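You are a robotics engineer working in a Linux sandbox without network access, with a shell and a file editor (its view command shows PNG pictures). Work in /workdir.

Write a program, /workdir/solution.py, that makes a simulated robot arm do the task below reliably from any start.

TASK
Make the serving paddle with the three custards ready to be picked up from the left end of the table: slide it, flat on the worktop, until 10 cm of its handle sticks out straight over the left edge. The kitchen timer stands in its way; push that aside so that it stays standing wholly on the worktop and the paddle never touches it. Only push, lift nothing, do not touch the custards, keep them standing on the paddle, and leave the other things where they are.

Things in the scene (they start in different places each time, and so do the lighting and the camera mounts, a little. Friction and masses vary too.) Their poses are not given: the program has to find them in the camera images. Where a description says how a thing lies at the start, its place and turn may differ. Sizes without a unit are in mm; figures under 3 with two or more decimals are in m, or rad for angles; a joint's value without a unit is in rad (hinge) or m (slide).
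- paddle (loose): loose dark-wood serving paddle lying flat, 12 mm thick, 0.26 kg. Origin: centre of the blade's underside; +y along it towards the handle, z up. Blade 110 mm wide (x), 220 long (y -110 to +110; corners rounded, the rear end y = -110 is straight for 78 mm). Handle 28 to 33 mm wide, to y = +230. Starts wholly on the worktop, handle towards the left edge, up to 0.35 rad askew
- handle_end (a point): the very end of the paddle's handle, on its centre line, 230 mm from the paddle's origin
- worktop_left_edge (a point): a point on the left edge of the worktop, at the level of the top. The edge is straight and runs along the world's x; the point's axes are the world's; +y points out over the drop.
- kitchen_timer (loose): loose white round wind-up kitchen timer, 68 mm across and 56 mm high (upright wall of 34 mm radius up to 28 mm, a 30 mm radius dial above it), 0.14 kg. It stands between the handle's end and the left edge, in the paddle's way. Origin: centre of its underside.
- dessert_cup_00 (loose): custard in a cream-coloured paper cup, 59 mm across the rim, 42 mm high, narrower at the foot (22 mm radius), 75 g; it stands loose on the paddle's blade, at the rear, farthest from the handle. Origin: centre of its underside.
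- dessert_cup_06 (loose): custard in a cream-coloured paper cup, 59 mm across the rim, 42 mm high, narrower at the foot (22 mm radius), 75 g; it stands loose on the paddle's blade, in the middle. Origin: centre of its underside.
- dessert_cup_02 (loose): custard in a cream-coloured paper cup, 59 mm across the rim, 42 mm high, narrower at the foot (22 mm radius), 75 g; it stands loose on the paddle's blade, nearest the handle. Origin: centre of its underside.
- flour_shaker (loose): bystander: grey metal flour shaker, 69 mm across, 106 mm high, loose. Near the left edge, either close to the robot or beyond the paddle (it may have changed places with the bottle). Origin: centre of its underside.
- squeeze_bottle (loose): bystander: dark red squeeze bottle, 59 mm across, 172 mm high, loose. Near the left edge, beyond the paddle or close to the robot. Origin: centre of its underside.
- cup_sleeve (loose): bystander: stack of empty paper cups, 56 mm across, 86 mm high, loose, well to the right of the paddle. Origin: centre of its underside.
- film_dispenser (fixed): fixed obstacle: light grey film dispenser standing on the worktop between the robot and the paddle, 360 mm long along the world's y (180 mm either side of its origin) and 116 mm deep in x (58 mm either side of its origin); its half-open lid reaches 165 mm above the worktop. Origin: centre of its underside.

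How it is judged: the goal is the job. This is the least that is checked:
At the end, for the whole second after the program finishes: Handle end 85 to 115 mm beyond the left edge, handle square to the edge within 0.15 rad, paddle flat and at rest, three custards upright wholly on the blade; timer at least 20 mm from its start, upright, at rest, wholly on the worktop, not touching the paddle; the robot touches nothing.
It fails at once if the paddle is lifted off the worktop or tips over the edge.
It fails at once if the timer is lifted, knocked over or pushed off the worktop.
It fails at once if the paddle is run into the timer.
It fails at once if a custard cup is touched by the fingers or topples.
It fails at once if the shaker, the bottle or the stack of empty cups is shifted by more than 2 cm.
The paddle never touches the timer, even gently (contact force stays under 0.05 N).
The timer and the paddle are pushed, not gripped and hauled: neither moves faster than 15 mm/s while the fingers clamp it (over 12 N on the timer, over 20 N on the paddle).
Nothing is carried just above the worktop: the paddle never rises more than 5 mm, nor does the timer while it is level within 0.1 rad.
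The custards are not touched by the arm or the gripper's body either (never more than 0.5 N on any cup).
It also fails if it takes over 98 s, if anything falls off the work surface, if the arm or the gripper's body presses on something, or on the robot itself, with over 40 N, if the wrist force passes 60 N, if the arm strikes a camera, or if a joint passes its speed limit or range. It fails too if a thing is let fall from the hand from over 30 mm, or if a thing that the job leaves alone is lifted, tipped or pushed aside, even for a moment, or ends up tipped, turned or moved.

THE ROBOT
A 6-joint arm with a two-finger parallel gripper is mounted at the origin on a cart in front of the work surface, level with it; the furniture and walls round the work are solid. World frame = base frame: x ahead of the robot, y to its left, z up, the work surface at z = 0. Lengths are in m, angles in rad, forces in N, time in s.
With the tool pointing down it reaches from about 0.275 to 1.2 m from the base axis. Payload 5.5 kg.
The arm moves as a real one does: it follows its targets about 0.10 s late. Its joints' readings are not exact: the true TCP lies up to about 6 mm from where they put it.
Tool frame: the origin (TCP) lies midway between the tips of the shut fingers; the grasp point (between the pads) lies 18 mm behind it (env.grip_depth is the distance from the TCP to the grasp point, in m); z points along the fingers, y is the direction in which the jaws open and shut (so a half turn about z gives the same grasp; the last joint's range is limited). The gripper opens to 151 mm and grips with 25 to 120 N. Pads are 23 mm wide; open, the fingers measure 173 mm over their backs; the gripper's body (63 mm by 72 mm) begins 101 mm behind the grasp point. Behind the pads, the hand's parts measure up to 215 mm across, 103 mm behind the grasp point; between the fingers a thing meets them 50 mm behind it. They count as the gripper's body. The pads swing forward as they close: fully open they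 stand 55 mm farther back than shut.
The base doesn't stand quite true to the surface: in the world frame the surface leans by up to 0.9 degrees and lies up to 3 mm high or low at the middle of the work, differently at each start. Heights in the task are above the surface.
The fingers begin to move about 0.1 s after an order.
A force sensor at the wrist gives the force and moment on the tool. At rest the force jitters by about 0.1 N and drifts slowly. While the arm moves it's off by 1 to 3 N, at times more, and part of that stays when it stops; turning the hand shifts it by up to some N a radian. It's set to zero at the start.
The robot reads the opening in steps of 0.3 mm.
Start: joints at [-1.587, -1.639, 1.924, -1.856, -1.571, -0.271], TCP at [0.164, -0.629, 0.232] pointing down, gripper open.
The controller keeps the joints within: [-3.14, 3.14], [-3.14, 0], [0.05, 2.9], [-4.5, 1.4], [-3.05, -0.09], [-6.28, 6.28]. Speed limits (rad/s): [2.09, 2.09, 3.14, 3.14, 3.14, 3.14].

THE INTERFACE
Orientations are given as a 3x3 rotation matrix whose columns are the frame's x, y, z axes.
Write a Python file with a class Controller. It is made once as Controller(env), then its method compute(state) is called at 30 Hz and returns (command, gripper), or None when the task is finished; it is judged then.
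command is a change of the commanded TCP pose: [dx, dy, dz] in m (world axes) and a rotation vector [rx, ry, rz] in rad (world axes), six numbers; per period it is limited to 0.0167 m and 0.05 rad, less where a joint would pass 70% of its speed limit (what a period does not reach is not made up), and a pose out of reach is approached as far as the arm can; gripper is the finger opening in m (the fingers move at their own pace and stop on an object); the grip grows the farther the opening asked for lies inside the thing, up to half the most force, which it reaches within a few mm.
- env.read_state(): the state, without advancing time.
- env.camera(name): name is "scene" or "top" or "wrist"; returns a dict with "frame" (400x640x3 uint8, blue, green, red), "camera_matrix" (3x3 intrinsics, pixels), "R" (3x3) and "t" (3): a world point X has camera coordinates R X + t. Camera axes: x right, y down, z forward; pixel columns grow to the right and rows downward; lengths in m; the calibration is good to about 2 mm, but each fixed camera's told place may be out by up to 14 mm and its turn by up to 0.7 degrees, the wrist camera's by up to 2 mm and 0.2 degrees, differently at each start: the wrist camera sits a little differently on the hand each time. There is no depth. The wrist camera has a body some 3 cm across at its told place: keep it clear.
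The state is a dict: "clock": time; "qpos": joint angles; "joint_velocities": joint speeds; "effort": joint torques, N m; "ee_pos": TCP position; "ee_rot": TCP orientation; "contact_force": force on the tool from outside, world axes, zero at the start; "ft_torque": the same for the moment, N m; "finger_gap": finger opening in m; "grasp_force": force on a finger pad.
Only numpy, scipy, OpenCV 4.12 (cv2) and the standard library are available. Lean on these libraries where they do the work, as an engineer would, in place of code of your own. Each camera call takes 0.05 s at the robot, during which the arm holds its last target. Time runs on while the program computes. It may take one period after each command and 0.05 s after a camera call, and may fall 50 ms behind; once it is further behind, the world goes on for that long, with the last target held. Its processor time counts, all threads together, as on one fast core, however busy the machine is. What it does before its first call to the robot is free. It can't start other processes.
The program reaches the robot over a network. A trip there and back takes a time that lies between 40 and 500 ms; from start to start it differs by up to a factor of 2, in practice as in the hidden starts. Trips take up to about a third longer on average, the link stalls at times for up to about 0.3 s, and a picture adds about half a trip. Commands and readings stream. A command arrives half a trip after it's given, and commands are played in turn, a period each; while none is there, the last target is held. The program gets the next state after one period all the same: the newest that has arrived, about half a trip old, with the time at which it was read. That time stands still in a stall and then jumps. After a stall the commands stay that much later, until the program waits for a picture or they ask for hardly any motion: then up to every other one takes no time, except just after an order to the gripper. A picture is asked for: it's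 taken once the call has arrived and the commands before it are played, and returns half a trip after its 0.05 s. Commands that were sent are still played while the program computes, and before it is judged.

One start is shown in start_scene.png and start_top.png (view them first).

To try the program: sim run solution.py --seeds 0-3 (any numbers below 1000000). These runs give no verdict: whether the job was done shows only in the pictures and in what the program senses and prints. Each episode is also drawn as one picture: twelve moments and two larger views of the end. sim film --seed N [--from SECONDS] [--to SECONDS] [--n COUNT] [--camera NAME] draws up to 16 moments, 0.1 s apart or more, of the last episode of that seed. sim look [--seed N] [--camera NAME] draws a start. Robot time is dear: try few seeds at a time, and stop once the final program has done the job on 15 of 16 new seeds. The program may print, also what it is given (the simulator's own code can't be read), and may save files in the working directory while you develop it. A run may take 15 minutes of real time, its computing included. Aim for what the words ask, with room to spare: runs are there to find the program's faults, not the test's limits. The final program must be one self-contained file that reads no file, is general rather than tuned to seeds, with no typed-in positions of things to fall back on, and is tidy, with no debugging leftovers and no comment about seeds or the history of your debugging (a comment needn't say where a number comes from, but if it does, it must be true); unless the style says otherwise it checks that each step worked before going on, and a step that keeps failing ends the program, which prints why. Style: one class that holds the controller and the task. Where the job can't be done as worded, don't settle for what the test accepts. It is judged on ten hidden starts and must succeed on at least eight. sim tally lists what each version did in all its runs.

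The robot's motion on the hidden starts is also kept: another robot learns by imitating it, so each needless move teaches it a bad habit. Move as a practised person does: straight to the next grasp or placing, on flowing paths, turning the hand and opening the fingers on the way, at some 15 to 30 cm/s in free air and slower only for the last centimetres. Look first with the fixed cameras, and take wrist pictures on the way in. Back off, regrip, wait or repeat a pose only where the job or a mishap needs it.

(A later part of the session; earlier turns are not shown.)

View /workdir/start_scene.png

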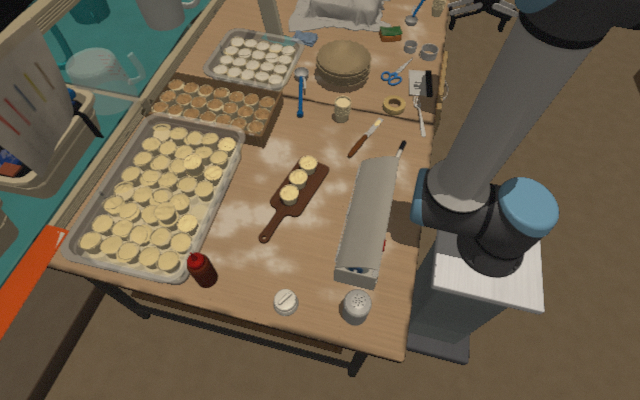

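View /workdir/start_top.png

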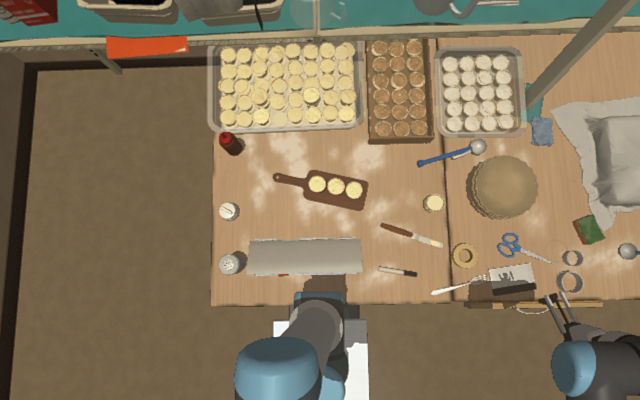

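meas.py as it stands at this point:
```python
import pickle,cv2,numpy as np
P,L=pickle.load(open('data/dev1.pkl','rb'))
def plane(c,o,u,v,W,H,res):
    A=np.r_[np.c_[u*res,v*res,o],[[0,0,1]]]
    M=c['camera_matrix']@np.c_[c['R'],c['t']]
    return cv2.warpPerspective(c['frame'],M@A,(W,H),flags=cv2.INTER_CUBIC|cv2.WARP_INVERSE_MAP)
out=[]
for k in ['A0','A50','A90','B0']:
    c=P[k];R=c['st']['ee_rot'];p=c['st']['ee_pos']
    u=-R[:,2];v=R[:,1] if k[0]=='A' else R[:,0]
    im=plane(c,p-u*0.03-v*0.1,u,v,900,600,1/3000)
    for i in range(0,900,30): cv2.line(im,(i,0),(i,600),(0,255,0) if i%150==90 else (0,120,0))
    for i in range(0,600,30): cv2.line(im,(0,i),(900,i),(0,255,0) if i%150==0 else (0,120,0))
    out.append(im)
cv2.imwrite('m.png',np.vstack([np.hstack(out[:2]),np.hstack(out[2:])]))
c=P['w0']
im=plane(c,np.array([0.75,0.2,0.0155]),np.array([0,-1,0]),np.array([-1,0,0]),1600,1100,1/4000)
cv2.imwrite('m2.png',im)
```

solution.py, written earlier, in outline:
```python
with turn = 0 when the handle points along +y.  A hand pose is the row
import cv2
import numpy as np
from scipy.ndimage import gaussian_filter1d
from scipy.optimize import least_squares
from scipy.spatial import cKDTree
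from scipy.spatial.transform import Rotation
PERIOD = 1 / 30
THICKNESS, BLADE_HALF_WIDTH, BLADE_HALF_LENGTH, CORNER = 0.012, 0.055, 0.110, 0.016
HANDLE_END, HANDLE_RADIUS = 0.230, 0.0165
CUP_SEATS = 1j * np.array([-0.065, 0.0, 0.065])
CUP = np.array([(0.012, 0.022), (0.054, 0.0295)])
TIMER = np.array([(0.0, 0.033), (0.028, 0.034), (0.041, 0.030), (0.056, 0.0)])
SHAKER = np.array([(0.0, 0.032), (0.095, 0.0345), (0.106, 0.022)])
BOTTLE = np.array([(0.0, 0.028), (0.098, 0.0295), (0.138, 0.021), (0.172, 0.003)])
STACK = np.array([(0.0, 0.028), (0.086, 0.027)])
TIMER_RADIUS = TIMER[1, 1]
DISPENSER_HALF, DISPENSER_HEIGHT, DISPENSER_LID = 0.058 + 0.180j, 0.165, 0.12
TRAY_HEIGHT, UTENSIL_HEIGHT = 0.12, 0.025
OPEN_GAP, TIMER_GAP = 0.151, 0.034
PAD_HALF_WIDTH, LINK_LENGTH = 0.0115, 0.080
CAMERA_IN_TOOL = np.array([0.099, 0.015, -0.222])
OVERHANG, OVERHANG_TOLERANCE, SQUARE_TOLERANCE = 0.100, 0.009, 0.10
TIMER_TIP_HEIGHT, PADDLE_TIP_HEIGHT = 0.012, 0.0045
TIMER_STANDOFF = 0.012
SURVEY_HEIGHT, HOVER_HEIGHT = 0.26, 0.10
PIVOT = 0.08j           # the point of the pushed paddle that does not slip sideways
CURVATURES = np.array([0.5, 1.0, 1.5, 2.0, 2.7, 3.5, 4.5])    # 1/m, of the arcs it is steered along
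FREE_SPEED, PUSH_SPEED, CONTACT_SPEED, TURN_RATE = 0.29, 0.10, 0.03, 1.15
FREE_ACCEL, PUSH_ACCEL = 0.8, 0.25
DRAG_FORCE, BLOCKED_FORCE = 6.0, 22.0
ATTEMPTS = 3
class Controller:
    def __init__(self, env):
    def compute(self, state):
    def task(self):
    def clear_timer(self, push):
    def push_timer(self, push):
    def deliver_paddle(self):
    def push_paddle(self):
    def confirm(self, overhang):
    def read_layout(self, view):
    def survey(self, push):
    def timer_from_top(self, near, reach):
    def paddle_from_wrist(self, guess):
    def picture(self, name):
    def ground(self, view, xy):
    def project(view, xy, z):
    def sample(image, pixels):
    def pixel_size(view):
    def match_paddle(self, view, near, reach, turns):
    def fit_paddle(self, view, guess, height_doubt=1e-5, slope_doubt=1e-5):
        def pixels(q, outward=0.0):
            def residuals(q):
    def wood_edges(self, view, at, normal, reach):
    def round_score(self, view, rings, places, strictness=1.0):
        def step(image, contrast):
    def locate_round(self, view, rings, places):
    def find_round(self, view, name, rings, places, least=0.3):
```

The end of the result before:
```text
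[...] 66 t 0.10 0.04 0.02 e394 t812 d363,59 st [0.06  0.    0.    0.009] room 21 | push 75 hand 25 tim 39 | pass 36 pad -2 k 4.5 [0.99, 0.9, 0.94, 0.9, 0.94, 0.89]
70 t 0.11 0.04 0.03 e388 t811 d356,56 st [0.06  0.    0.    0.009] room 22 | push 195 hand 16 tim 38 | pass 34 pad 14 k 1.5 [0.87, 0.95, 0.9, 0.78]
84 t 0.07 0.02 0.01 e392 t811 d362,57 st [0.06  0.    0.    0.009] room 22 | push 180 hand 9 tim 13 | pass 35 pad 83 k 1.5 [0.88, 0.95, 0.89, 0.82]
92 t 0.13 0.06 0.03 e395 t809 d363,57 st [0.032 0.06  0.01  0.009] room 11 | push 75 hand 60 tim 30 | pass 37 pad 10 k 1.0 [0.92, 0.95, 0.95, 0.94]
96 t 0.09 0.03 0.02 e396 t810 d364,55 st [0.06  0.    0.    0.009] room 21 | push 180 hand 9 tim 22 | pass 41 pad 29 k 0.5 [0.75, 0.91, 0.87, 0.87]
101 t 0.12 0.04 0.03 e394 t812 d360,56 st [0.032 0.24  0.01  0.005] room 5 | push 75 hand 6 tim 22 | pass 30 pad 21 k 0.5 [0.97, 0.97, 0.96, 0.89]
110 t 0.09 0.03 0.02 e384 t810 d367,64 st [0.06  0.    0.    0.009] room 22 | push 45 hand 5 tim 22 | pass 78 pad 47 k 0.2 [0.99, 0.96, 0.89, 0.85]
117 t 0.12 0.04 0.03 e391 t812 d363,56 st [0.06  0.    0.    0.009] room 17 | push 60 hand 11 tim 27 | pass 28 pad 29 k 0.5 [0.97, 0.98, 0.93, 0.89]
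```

```bash
cd /workdir; python3 off.py 12,35,36,55,60,63,66,70,84,96,101,110,117,14,87,94,9,64,83,107 >/dev/null
cat > mkdev.py <<'E'
# builds run.py = solution.py + logging subclass
s=open('solution.py').read()
s+='''

import pickle as _pk, time as _tm
_Base=Controller
class Controller(_Base):
    def __init__(s,env):
        s.L=[];s.P=[];s.F=[];super().__init__(env)
    def picture(s,name):
        v=super().picture(name)
        s.P.append({k:v[k] for k in ('frame','camera_matrix','R','t','name')}|dict(pose=s.pose.copy(),gap=s.gap,clock=s.state['clock'],plane=s.plane,paddle=getattr(s,'paddle',None)))
        return v
    def fit_paddle(s,view,guess,**k):
        r=super().fit_paddle(view,guess,**k)
        (o,t),(a,h,g)=r
        if view['name']=='wrist':
            held=(complex(*s.pose[:2])-o)*np.exp(-1j*t)
            print('  t=%.1f wrist o=(%.4f,%.4f) turn %.3f | vs guess (%.1f,%.1f) %.3f | h %.1f (pred %.1f) slope (%.4f,%.4f) | held (%.1f,%.1f) twist %.3f'%(s.state['clock'],o.real,o.imag,t,(o-guess[0]).real*1e3,(o-guess[0]).imag*1e3,t-guess[1],h*1e3,s.surface(a)*1e3,g.real,g.imag,held.real*1e3,held.imag*1e3,s.pose[3]-np.pi/2-t))
        return r
    def survey(s,push):
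        t0=s.timer;p=super().survey(push)
        print('  stance',np.round(s.stance,3),'push',np.round(p,3),'timer',np.round(s.timer,3),'edge %.4f'%s.edge,'a',np.round(s.top_to_world[0],3))
        s.goal=s.timer+p
        return p
    def timer_from_top(s,*a):
        r=super().timer_from_top(*a);print('  timer miss',np.round((r-s.goal)*1e3,1));return r
    def compute(s,state):
        r=super().compute(state)
        s.L.append((state,s.pose.copy(),s.gap))
        if r is None:
            keep={k:getattr(s,k,None) for k in ('bystanders','dispenser','tray_x','utensils','cups','timer','edge','stance','plane','top_to_world')}
            _pk.dump((s.P,s.L,keep),open('/workdir/data/run_%d.pkl'%int(_tm.time()*1000),'wb'))
        return r
'''
open('run.py','w').write(s)
E
python3 mkdev.py; sim run run.py --seeds 1
```

View /workdir/m0.png

```text
seed 1: ran (19.97 s, 0.15 s of it while the program computed)
  peaks (forces smoothed over 0.04 s; joint_speed as a share of its limit): {'wrist_N': 2.72, 'joint_speed': 0.48}
  printed:
      t=3.7 wrist o=(0.5956,-0.0824) turn 0.330 | vs guess (0.8,-1.4) 0.019 | h 2.8 (pred 0.0) slope (-0.0004,-0.0046) | held (47.6,204.8) twist -1.901
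      stance [0.06 +0.j    0.   +0.j    0.   -0.122j 0.009+0.j   ] push (0.106-0.086j) timer (0.536+0.335j) edge 0.3831 a (1.007+0.017j)
      timer miss (-3.8-24.8j)
    Timer pushed 150 mm; the paddle will pass it by 32 mm.
      t=11.0 wrist o=(0.5905,-0.0859) turn 0.328 | vs guess (-5.1,-3.5) -0.002 | h 2.5 (pred 2.8) slope (-0.0009,-0.0043) | held (6.2,-128.8) twist 0.002
      t=14.9 wrist o=(0.5411,0.0822) turn 0.181 | vs guess (0.5,1.2) 0.001 | h 2.1 (pred 1.9) slope (-0.0010,-0.0045) | held (-0.9,-122.6) twist -0.001
      t=18.3 wrist o=(0.5151,0.2528) turn 0.001 | vs guess (-0.7,-0.3) 0.001 | h 2.4 (pred 1.4) slope (-0.0013,-0.0041) | held (0.6,-130.2) twist -0.001
    Handle 100 mm over the edge (scene camera: 68 mm), +0.001 rad from square.
    Stopped: the paddle does not lie as asked
seed 1 drawn, picture: /workdir/pics/film_4_1.png
1 run
```

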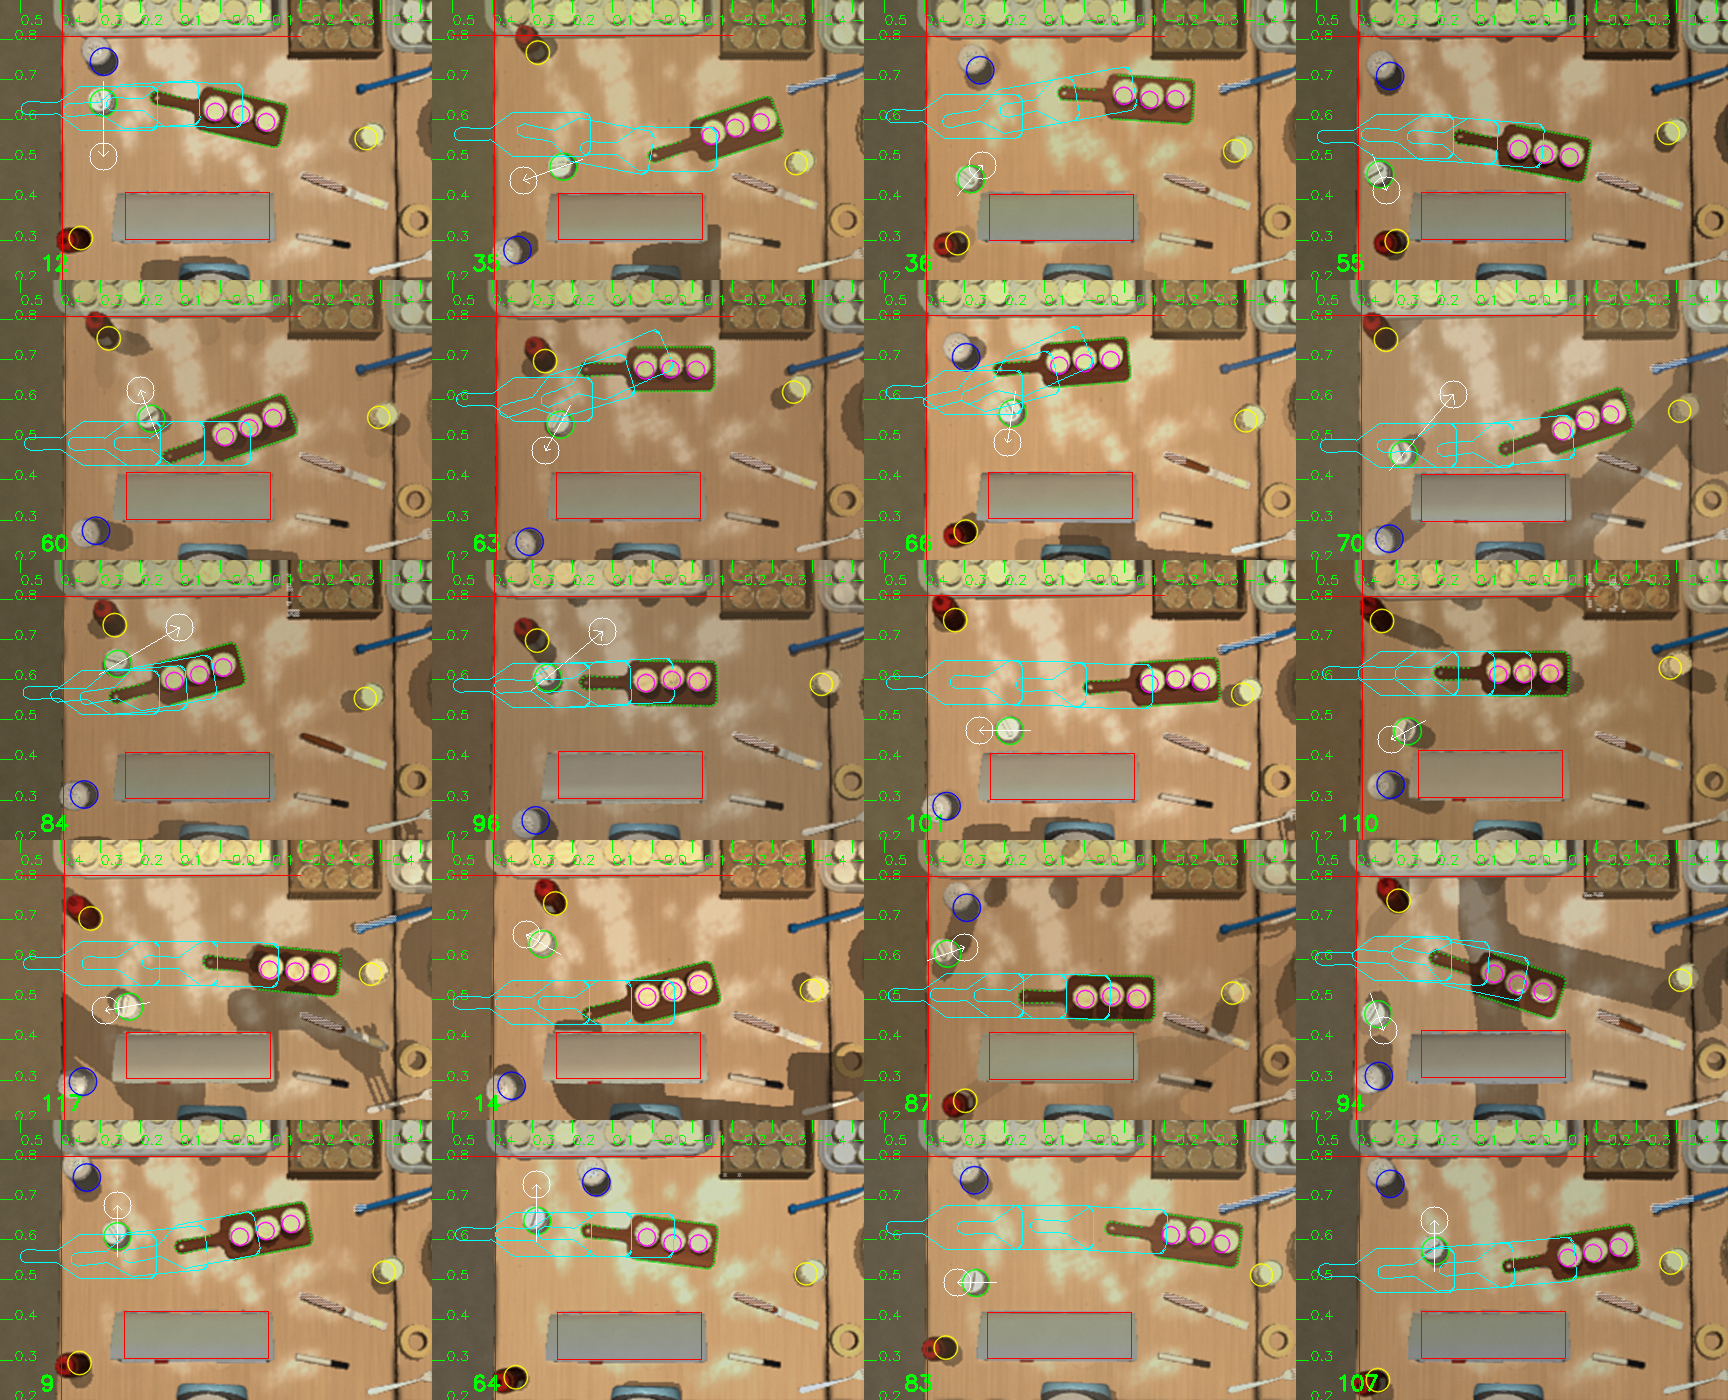

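View /workdir/pics/film_4_1.png

```bash
cd /workdir; cat > pv.py <<'E'
import pickle,glob,sys,cv2,numpy as np
f=sorted(glob.glob('data/run_*'))[int(sys.argv[1]) if len(sys.argv)>1 else -1]
P,L,K=pickle.load(open(f,'rb'))
ims=[p['frame'] for p in P]
while len(ims)%3: ims.append(ims[0]*0)
cv2.imwrite('m.png',np.vstack([np.hstack(ims[i:i+3]) for i in range(0,len(ims),3)]))
E
python3 pv.py
```

View /workdir/m.png

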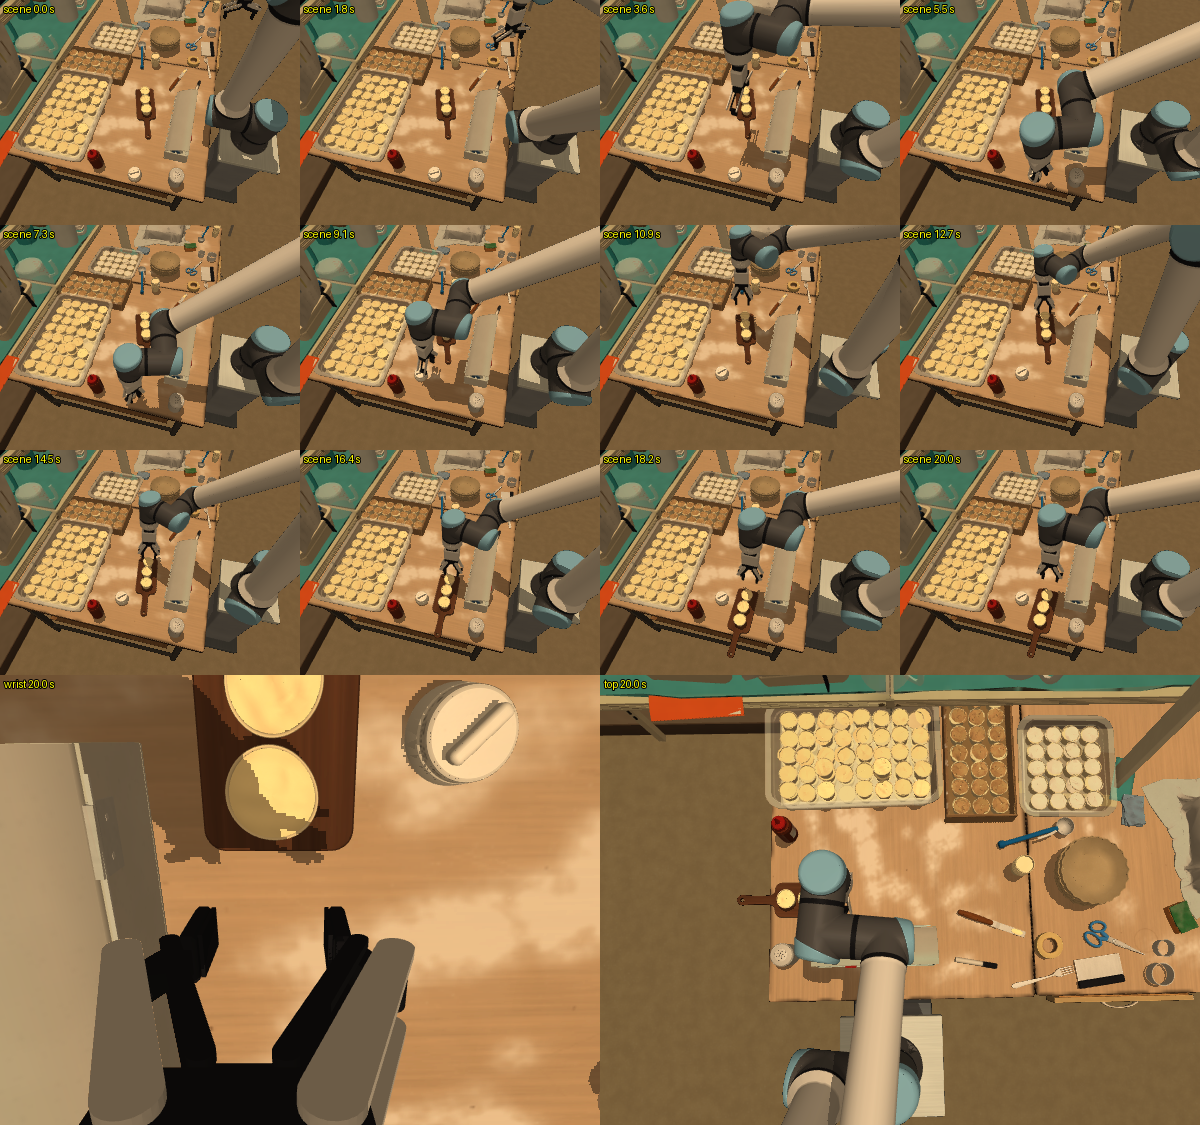

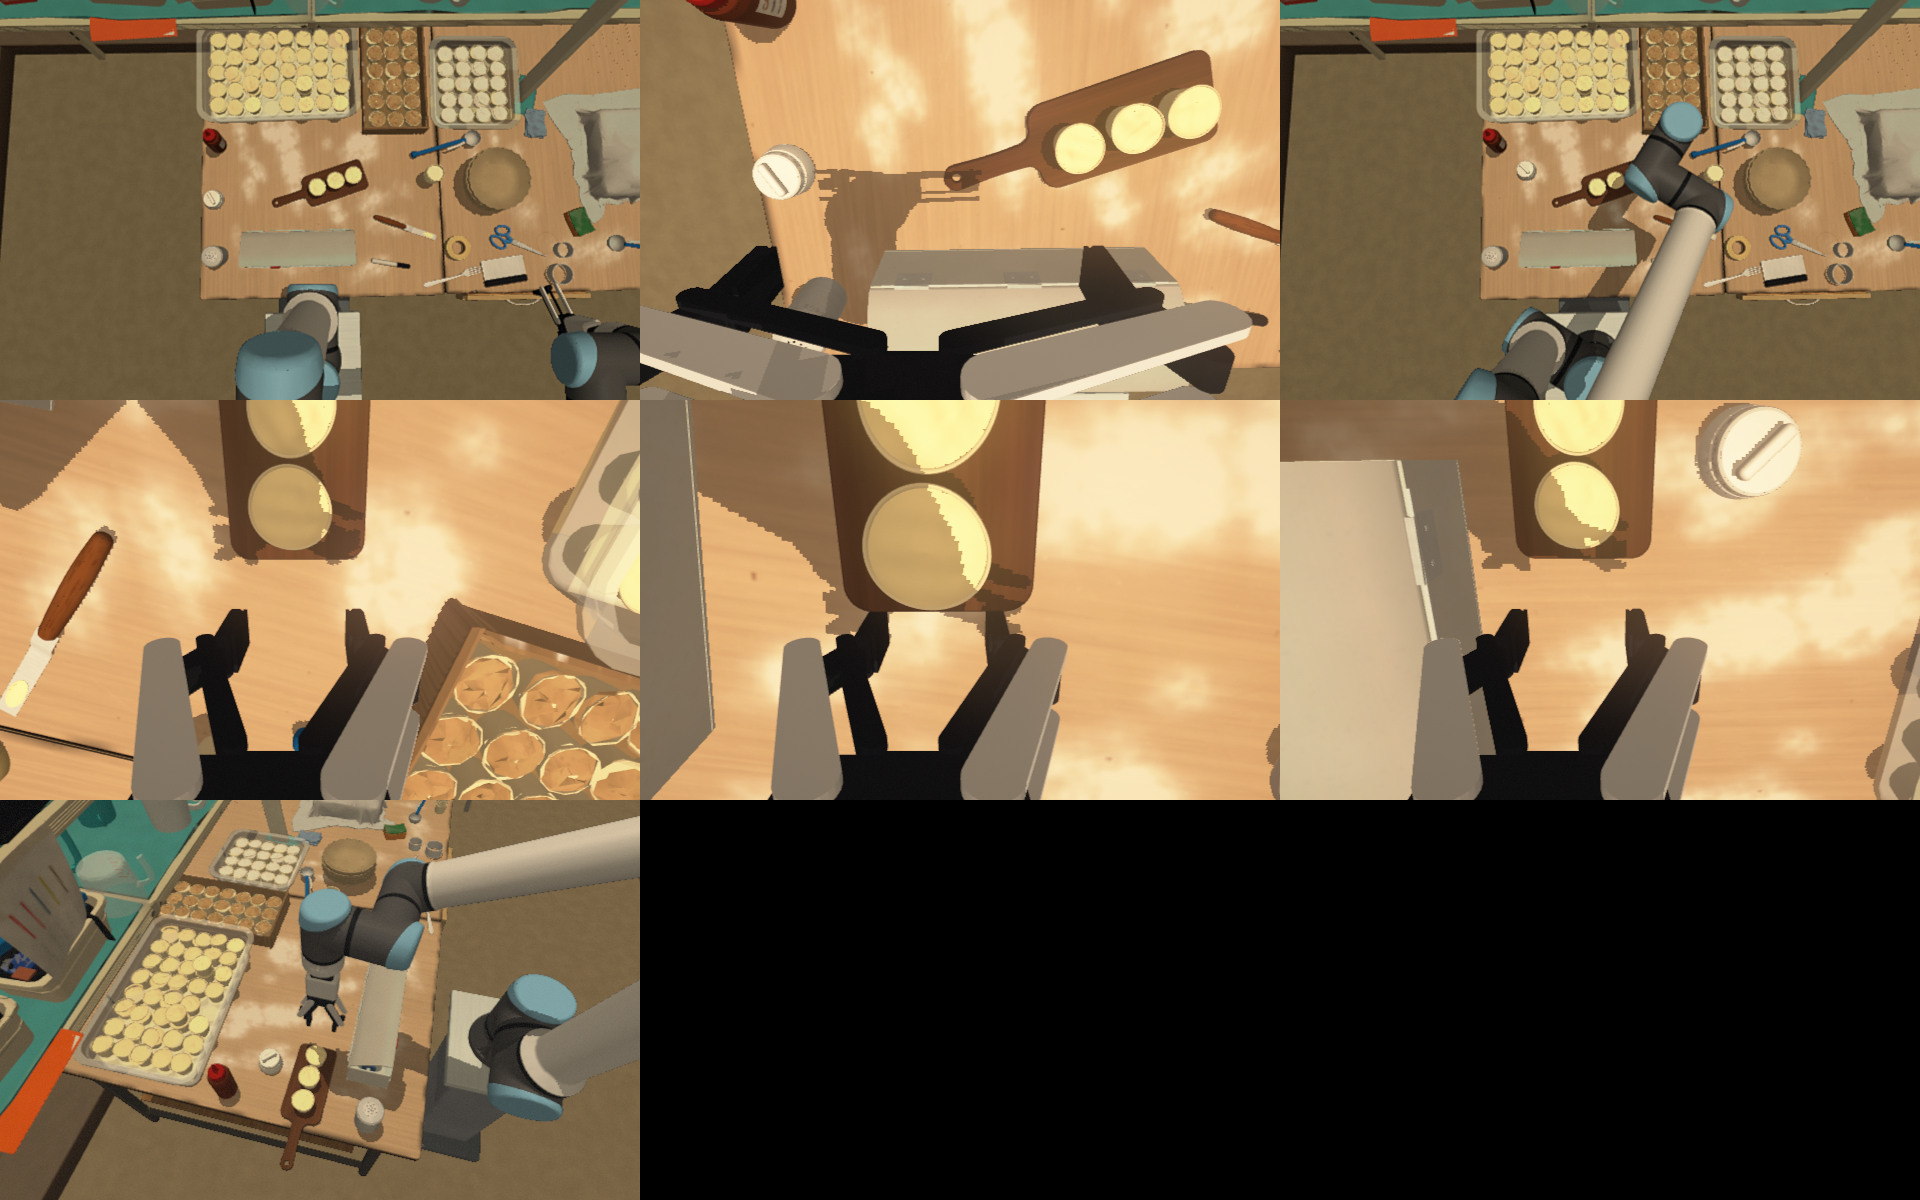

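```bash
cd /workdir; cat > dev2.py <<'E'
exec(open('/workdir/run.py').read())
_B2=Controller
class Controller(_B2):
    def task(s):
        s.read_layout(s.picture("top"))
        s.stance=s.choose_stance()
        yield from s.follow(s.route(s.hover_pose()+[0,0,0.1,0,0]))
        v=s.picture('wrist');s.paddle,s.plane=s.fit_paddle(v,s.match_paddle(v,s.paddle[0],0.05+0.05j,[s.paddle[1]]),0.01,0.005)
        s.gap=0.06
        yield from s.follow(s.route(s.hover_pose()))
        s.paddle_from_wrist(s.paddle)
        gap,lean,seat,so=s.stance
        first=True
        for k,beta,L in [(0,0,0.01),(6,0,0.04),(-6,0,0.07),(9,0,0.03),(0,0.2,0.05),(0,-0.3,0.04),(5,0.2,0.04),(-5,0.2,0.04)]:
            o,t=s.paddle
            u=np.linspace(0,L,30);T=t+k*u
            O=o+PIVOT*np.exp(1j*t)+np.r_[0,np.cumsum(1j*np.exp(1j*((T[1:]+T[:-1])/2+beta))*np.diff(u))]-PIVOT*np.exp(1j*T)
            print(k,beta,L)
            if first:
                st=s.pushing_poses(O,T,seat,gap,lean);e=s.pushing_poses(O[:1],T[:1],seat-1j*so,gap,lean)
                yield from s.follow(s.route(e[0]),np.r_[e,st],so+0.003);first=False
            else:
                held=(complex(*s.pose[:2])-o)*np.exp(-1j*t);st=s.pushing_poses(O,T,held,gap,lean);st[:,3]+=s.pose[3]-np.pi/2-t
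                yield from s.follow(stroke=st)
            s.paddle_from_wrist((O[-1],T[-1]))
E
sim run dev2.py --seeds 20; cat > dm.py <<'E'
import pickle,glob,cv2,numpy as np
from meas import plane
P,L,K=pickle.load(open(sorted(glob.glob('data/run_*'))[0],'rb'))
print(K['dispenser'])
ims=[]
for i in (1,5):
    im=plane(P[i],np.array([0.5,0.3,0.002]),np.array([0,-1,0]),np.array([-1,0,0]),900,300,0.0005)
    d=K['dispenser'];cv2.rectangle(im,(int((0.3-d.imag-0.18)*2000),int((0.5-d.real-0.058)*2000)),(int((0.3-d.imag+0.18)*2000),400),(0,0,255));ims.append(im)
cv2.imwrite('m.png',np.vstack(ims))
for st,p,g in L[230:290:3]: print(round(st['clock'],2),st['ee_pos'].round(3),st['contact_force'].round(1))
E
python3 dm.py
```

View /workdir/m.png

```text
seed 20: stopped at 3.73 s: the program stopped with an error, or used up its computing time (3.73 s, 0.14 s of it while the program computed)
  peaks (forces smoothed over 0.04 s; joint_speed as a share of its limit): {'wrist_N': 2.85, 'joint_speed': 0.27}
  printed:
    Traceback (most recent call last):
      File "<string>", line 779, in compute
      File "<string>", line 72, in compute
      File "/workdir/dev2.py", line 8, in task
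        v=s.picture('wrist');s.paddle,s.plane=s.fit_paddle(v,s.match_paddle(v,s.paddle[0],0.05+0.05j,[s.paddle[1]]),0.01,0.005)
                                              ~~~~~~~~~~~~^^^^^^^^^^^^^^^^^^^^^^^^^^^^^^^^^^^^^^^^^^^^^^^^^^^^^^^^^^^^^^^^^^^^^
    TypeError: Controller.fit_paddle() takes 3 positional arguments but 5 were given
seed 20 drawn, picture: /workdir/pics/film_5_20.png
1 run
(0.3719434098938428+0.03844489644747698j)
8.12 [0.603 0.281 0.011] [ 0.8  1.  -0.1]
8.22 [0.607 0.278 0.011] [ 0.9  1.2 -0.7]
8.32 [0.609 0.276 0.011] [ 0.4  0.7 -0.2]
8.42 [0.61  0.275 0.011] [ 0.4  0.9 -0.1]
8.5 [0.61  0.275 0.011] [ 0.8  0.8 -0.2]
8.62 [0.608 0.276 0.014] [ 0.7  2.2 -1.4]
8.72 [0.606 0.271 0.021] [ 0.2  2.5 -0.7]
8.82 [0.605 0.259 0.03 ] [0.6 1.7 0. ]
8.91 [0.606 0.243 0.038] [-0.6  1.9 -1.1]
9.02 [0.607 0.22  0.046] [ 0.2  0.8 -0.6]
9.11 [0.608 0.2   0.052] [0.3 1.2 0.3]
9.22 [0.61  0.177 0.057] [0.9 1.9 0.8]
9.32 [0.611 0.155 0.062] [ 0.8  2.  -0.2]
9.42 [0.613 0.134 0.066] [ 0.1  2.5 -0.3]
9.52 [0.614 0.112 0.069] [-0.1  2.3  0.1]
9.62 [0.616 0.09  0.073] [-0.4  2.3  0.5]
9.72 [0.617 0.069 0.076] [0.2 2.2 0.4]
9.82 [0.619 0.047 0.079] [1.1 2.4 1.1]
9.91 [0.62  0.027 0.081] [-0.2  2.6 -0.1]
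10.02 [0.622 0.004 0.084] [-0.2  3.3 -0.3]
```

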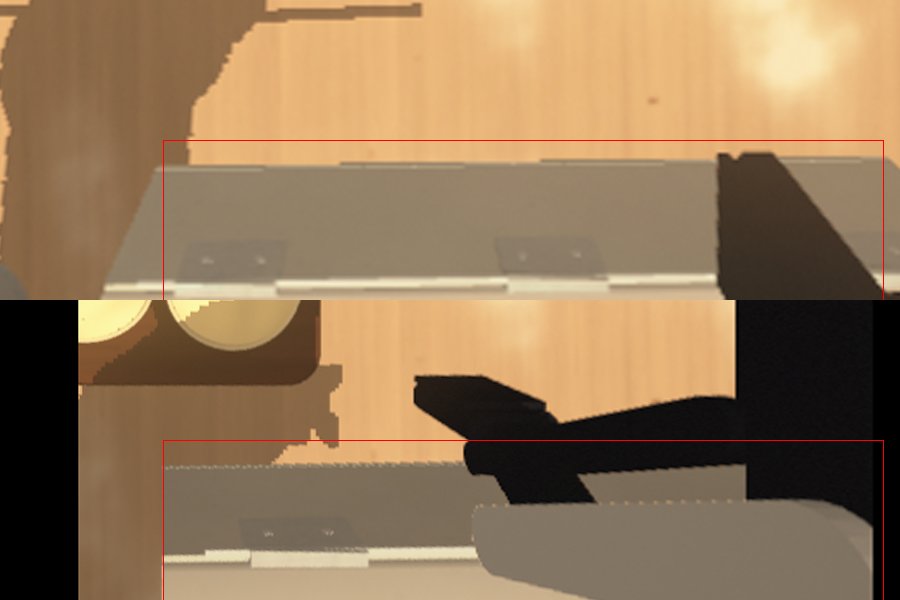

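```bash
cd /workdir; sed -i 's/),0.01,0.005)/),height_doubt=0.01,slope_doubt=0.005)/' dev2.py; sim run dev2.py --seeds 20
```

```text
seed 20: ran (17.95 s, 0.14 s of it while the program computed)
  peaks (forces smoothed over 0.04 s; joint_speed as a share of its limit): {'wrist_N': 2.85, 'joint_speed': 0.27}
  printed:
      t=3.3 wrist o=(0.6341,-0.2108) turn 0.029 | vs guess (1.2,0.1) 0.008 | h 9.2 (pred 0.0) slope (-0.0006,-0.0012) | held (-0.8,-148.6) twist -0.008
      t=4.5 wrist o=(0.6347,-0.2110) turn 0.029 | vs guess (0.7,-0.2) -0.000 | h 8.2 (pred 9.2) slope (-0.0007,-0.0022) | held (-0.6,-130.3) twist 0.000
    0 0 0.01
      t=6.4 wrist o=(0.6349,-0.1987) turn 0.030 | vs guess (0.4,2.3) 0.001 | h 8.3 (pred 8.2) slope (-0.0007,-0.0150) | held (-0.6,-123.8) twist -0.001
    6 0 0.04
      t=8.0 wrist o=(0.6473,-0.1554) turn 0.268 | vs guess (-0.6,0.9) -0.002 | h 9.3 (pred 7.6) slope (-0.0004,-0.0155) | held (-0.1,-124.8) twist 0.001
    -6 0 0.07
      t=9.8 wrist o=(0.6106,-0.0890) turn -0.148 | vs guess (0.6,-1.1) 0.004 | h 6.4 (pred 8.3) slope (-0.0003,-0.0147) | held (-1.3,-123.9) twist -0.003
    9 0 0.03
      t=11.3 wrist o=(0.6316,-0.0600) turn 0.118 | vs guess (-1.0,-0.5) -0.004 | h 6.7 (pred 6.0) slope (-0.0001,-0.0150) | held (0.2,-123.5) twist 0.001
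    0 0.2 0.05
      t=12.5 wrist o=(0.6162,-0.0122) turn 0.119 | vs guess (0.2,0.2) 0.001 | h 6.0 (pred 6.0) slope (0.0001,-0.0152) | held (-0.3,-123.7) twist -0.000
    0 -0.3 0.04
      t=13.7 wrist o=(0.6230,0.0269) turn 0.122 | vs guess (-0.4,-0.2) 0.003 | h 5.7 (pred 5.4) slope (0.0002,-0.0161) | held (-0.2,-123.5) twist -0.003
    5 0.2 0.04
      t=15.0 wrist o=(0.6227,0.0665) turn 0.316 | vs guess (0.5,-0.4) -0.006 | h 5.5 (pred 5.0) slope (0.0006,-0.0172) | held (0.2,-123.0) twist 0.003
    -5 0.2 0.04
      t=16.4 wrist o=(0.5914,0.1003) turn 0.122 | vs guess (0.4,0.8) 0.006 | h 4.6 (pred 4.9) slope (0.0006,-0.0166) | held (-1.0,-123.7) twist -0.003
seed 20 drawn, picture: /workdir/pics/film_6_20.png
1 run
```

```bash
cd /workdir; cat > fv.py <<'E'
import pickle,glob,sys,cv2,numpy as np
import solution as S
def load(f):
    P,L,K=pickle.load(open(f,'rb'));out=[]
    for i,p in enumerate(P):
        if p['name']!='wrist': continue
        class Env:
            def camera(s,n): return {k:p[k] for k in ('frame','camera_matrix','R','t')}
        c=S.Controller(Env());c.pose=p['pose'];c.gap=p['gap'];c.rotation=c.tool_rotation(*c.pose[3:]);c.plane=p['plane']
        out.append((c,c.picture('wrist'),p))
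    return out
if __name__=='__main__':
  ims=[]
  for f in [sorted(glob.glob('data/run_*'))[int(a)] for a in sys.argv[1:]]:
    for c,v,p in load(f):
        we=c.wood_edges;last={}
        def spy(*a):
            r=we(*a);last['a']=a;last['r']=r;return r
        c.wood_edges=spy
        g=p['paddle']
        if c.pose[2]<0.02: t=c.pose[3]-np.pi/2;g=(complex(*c.pose[:2])+0.122j*np.exp(1j*t),t)
        elif c.pose[2]>0.15: g=c.match_paddle(v,g[0],0.05+0.05j,[g[1]])
        r=c.fit_paddle(v,g,height_doubt=0.01,slope_doubt=0.02);c.plane=r[1];r=c.fit_paddle(v,r[0],height_doubt=0.01,slope_doubt=0.02)
        at,n=last['a'][1:3];e,ok=last['r']
        im=cv2.resize(v['frame'][:220,160:460] if abs(c.pose[3])>0.5 else v['frame'][20:240,300:600],None,fx=2,fy=2,interpolation=cv2.INTER_CUBIC);off=160 if abs(c.pose[3])>0.5 else 300+20j
        m=((e-at)*n.conj()).real
        for a,nn,mm,o in zip(at,n,m,ok):
            if o:
                a=(a-off)*2+0.5+0.5j;b=a+nn*mm*30;cv2.line(im,(int(a.real),int(a.imag)),(int(b.real),int(b.imag)),(0,255,0))
        cv2.putText(im,'h %.1f s %.4f %.4f'%(r[1][1]*1e3,r[1][2].real,r[1][2].imag),(5,430),0,0.7,(255,0,0),2);ims.append(im)
  while len(ims)%3: ims.append(ims[0]*0)
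  cv2.imwrite('m.png',np.vstack([np.hstack(ims[i:i+3]) for i in range(0,min(len(ims),15),3)]))
E
python3 fv.py 0 1
```

View /workdir/m.png

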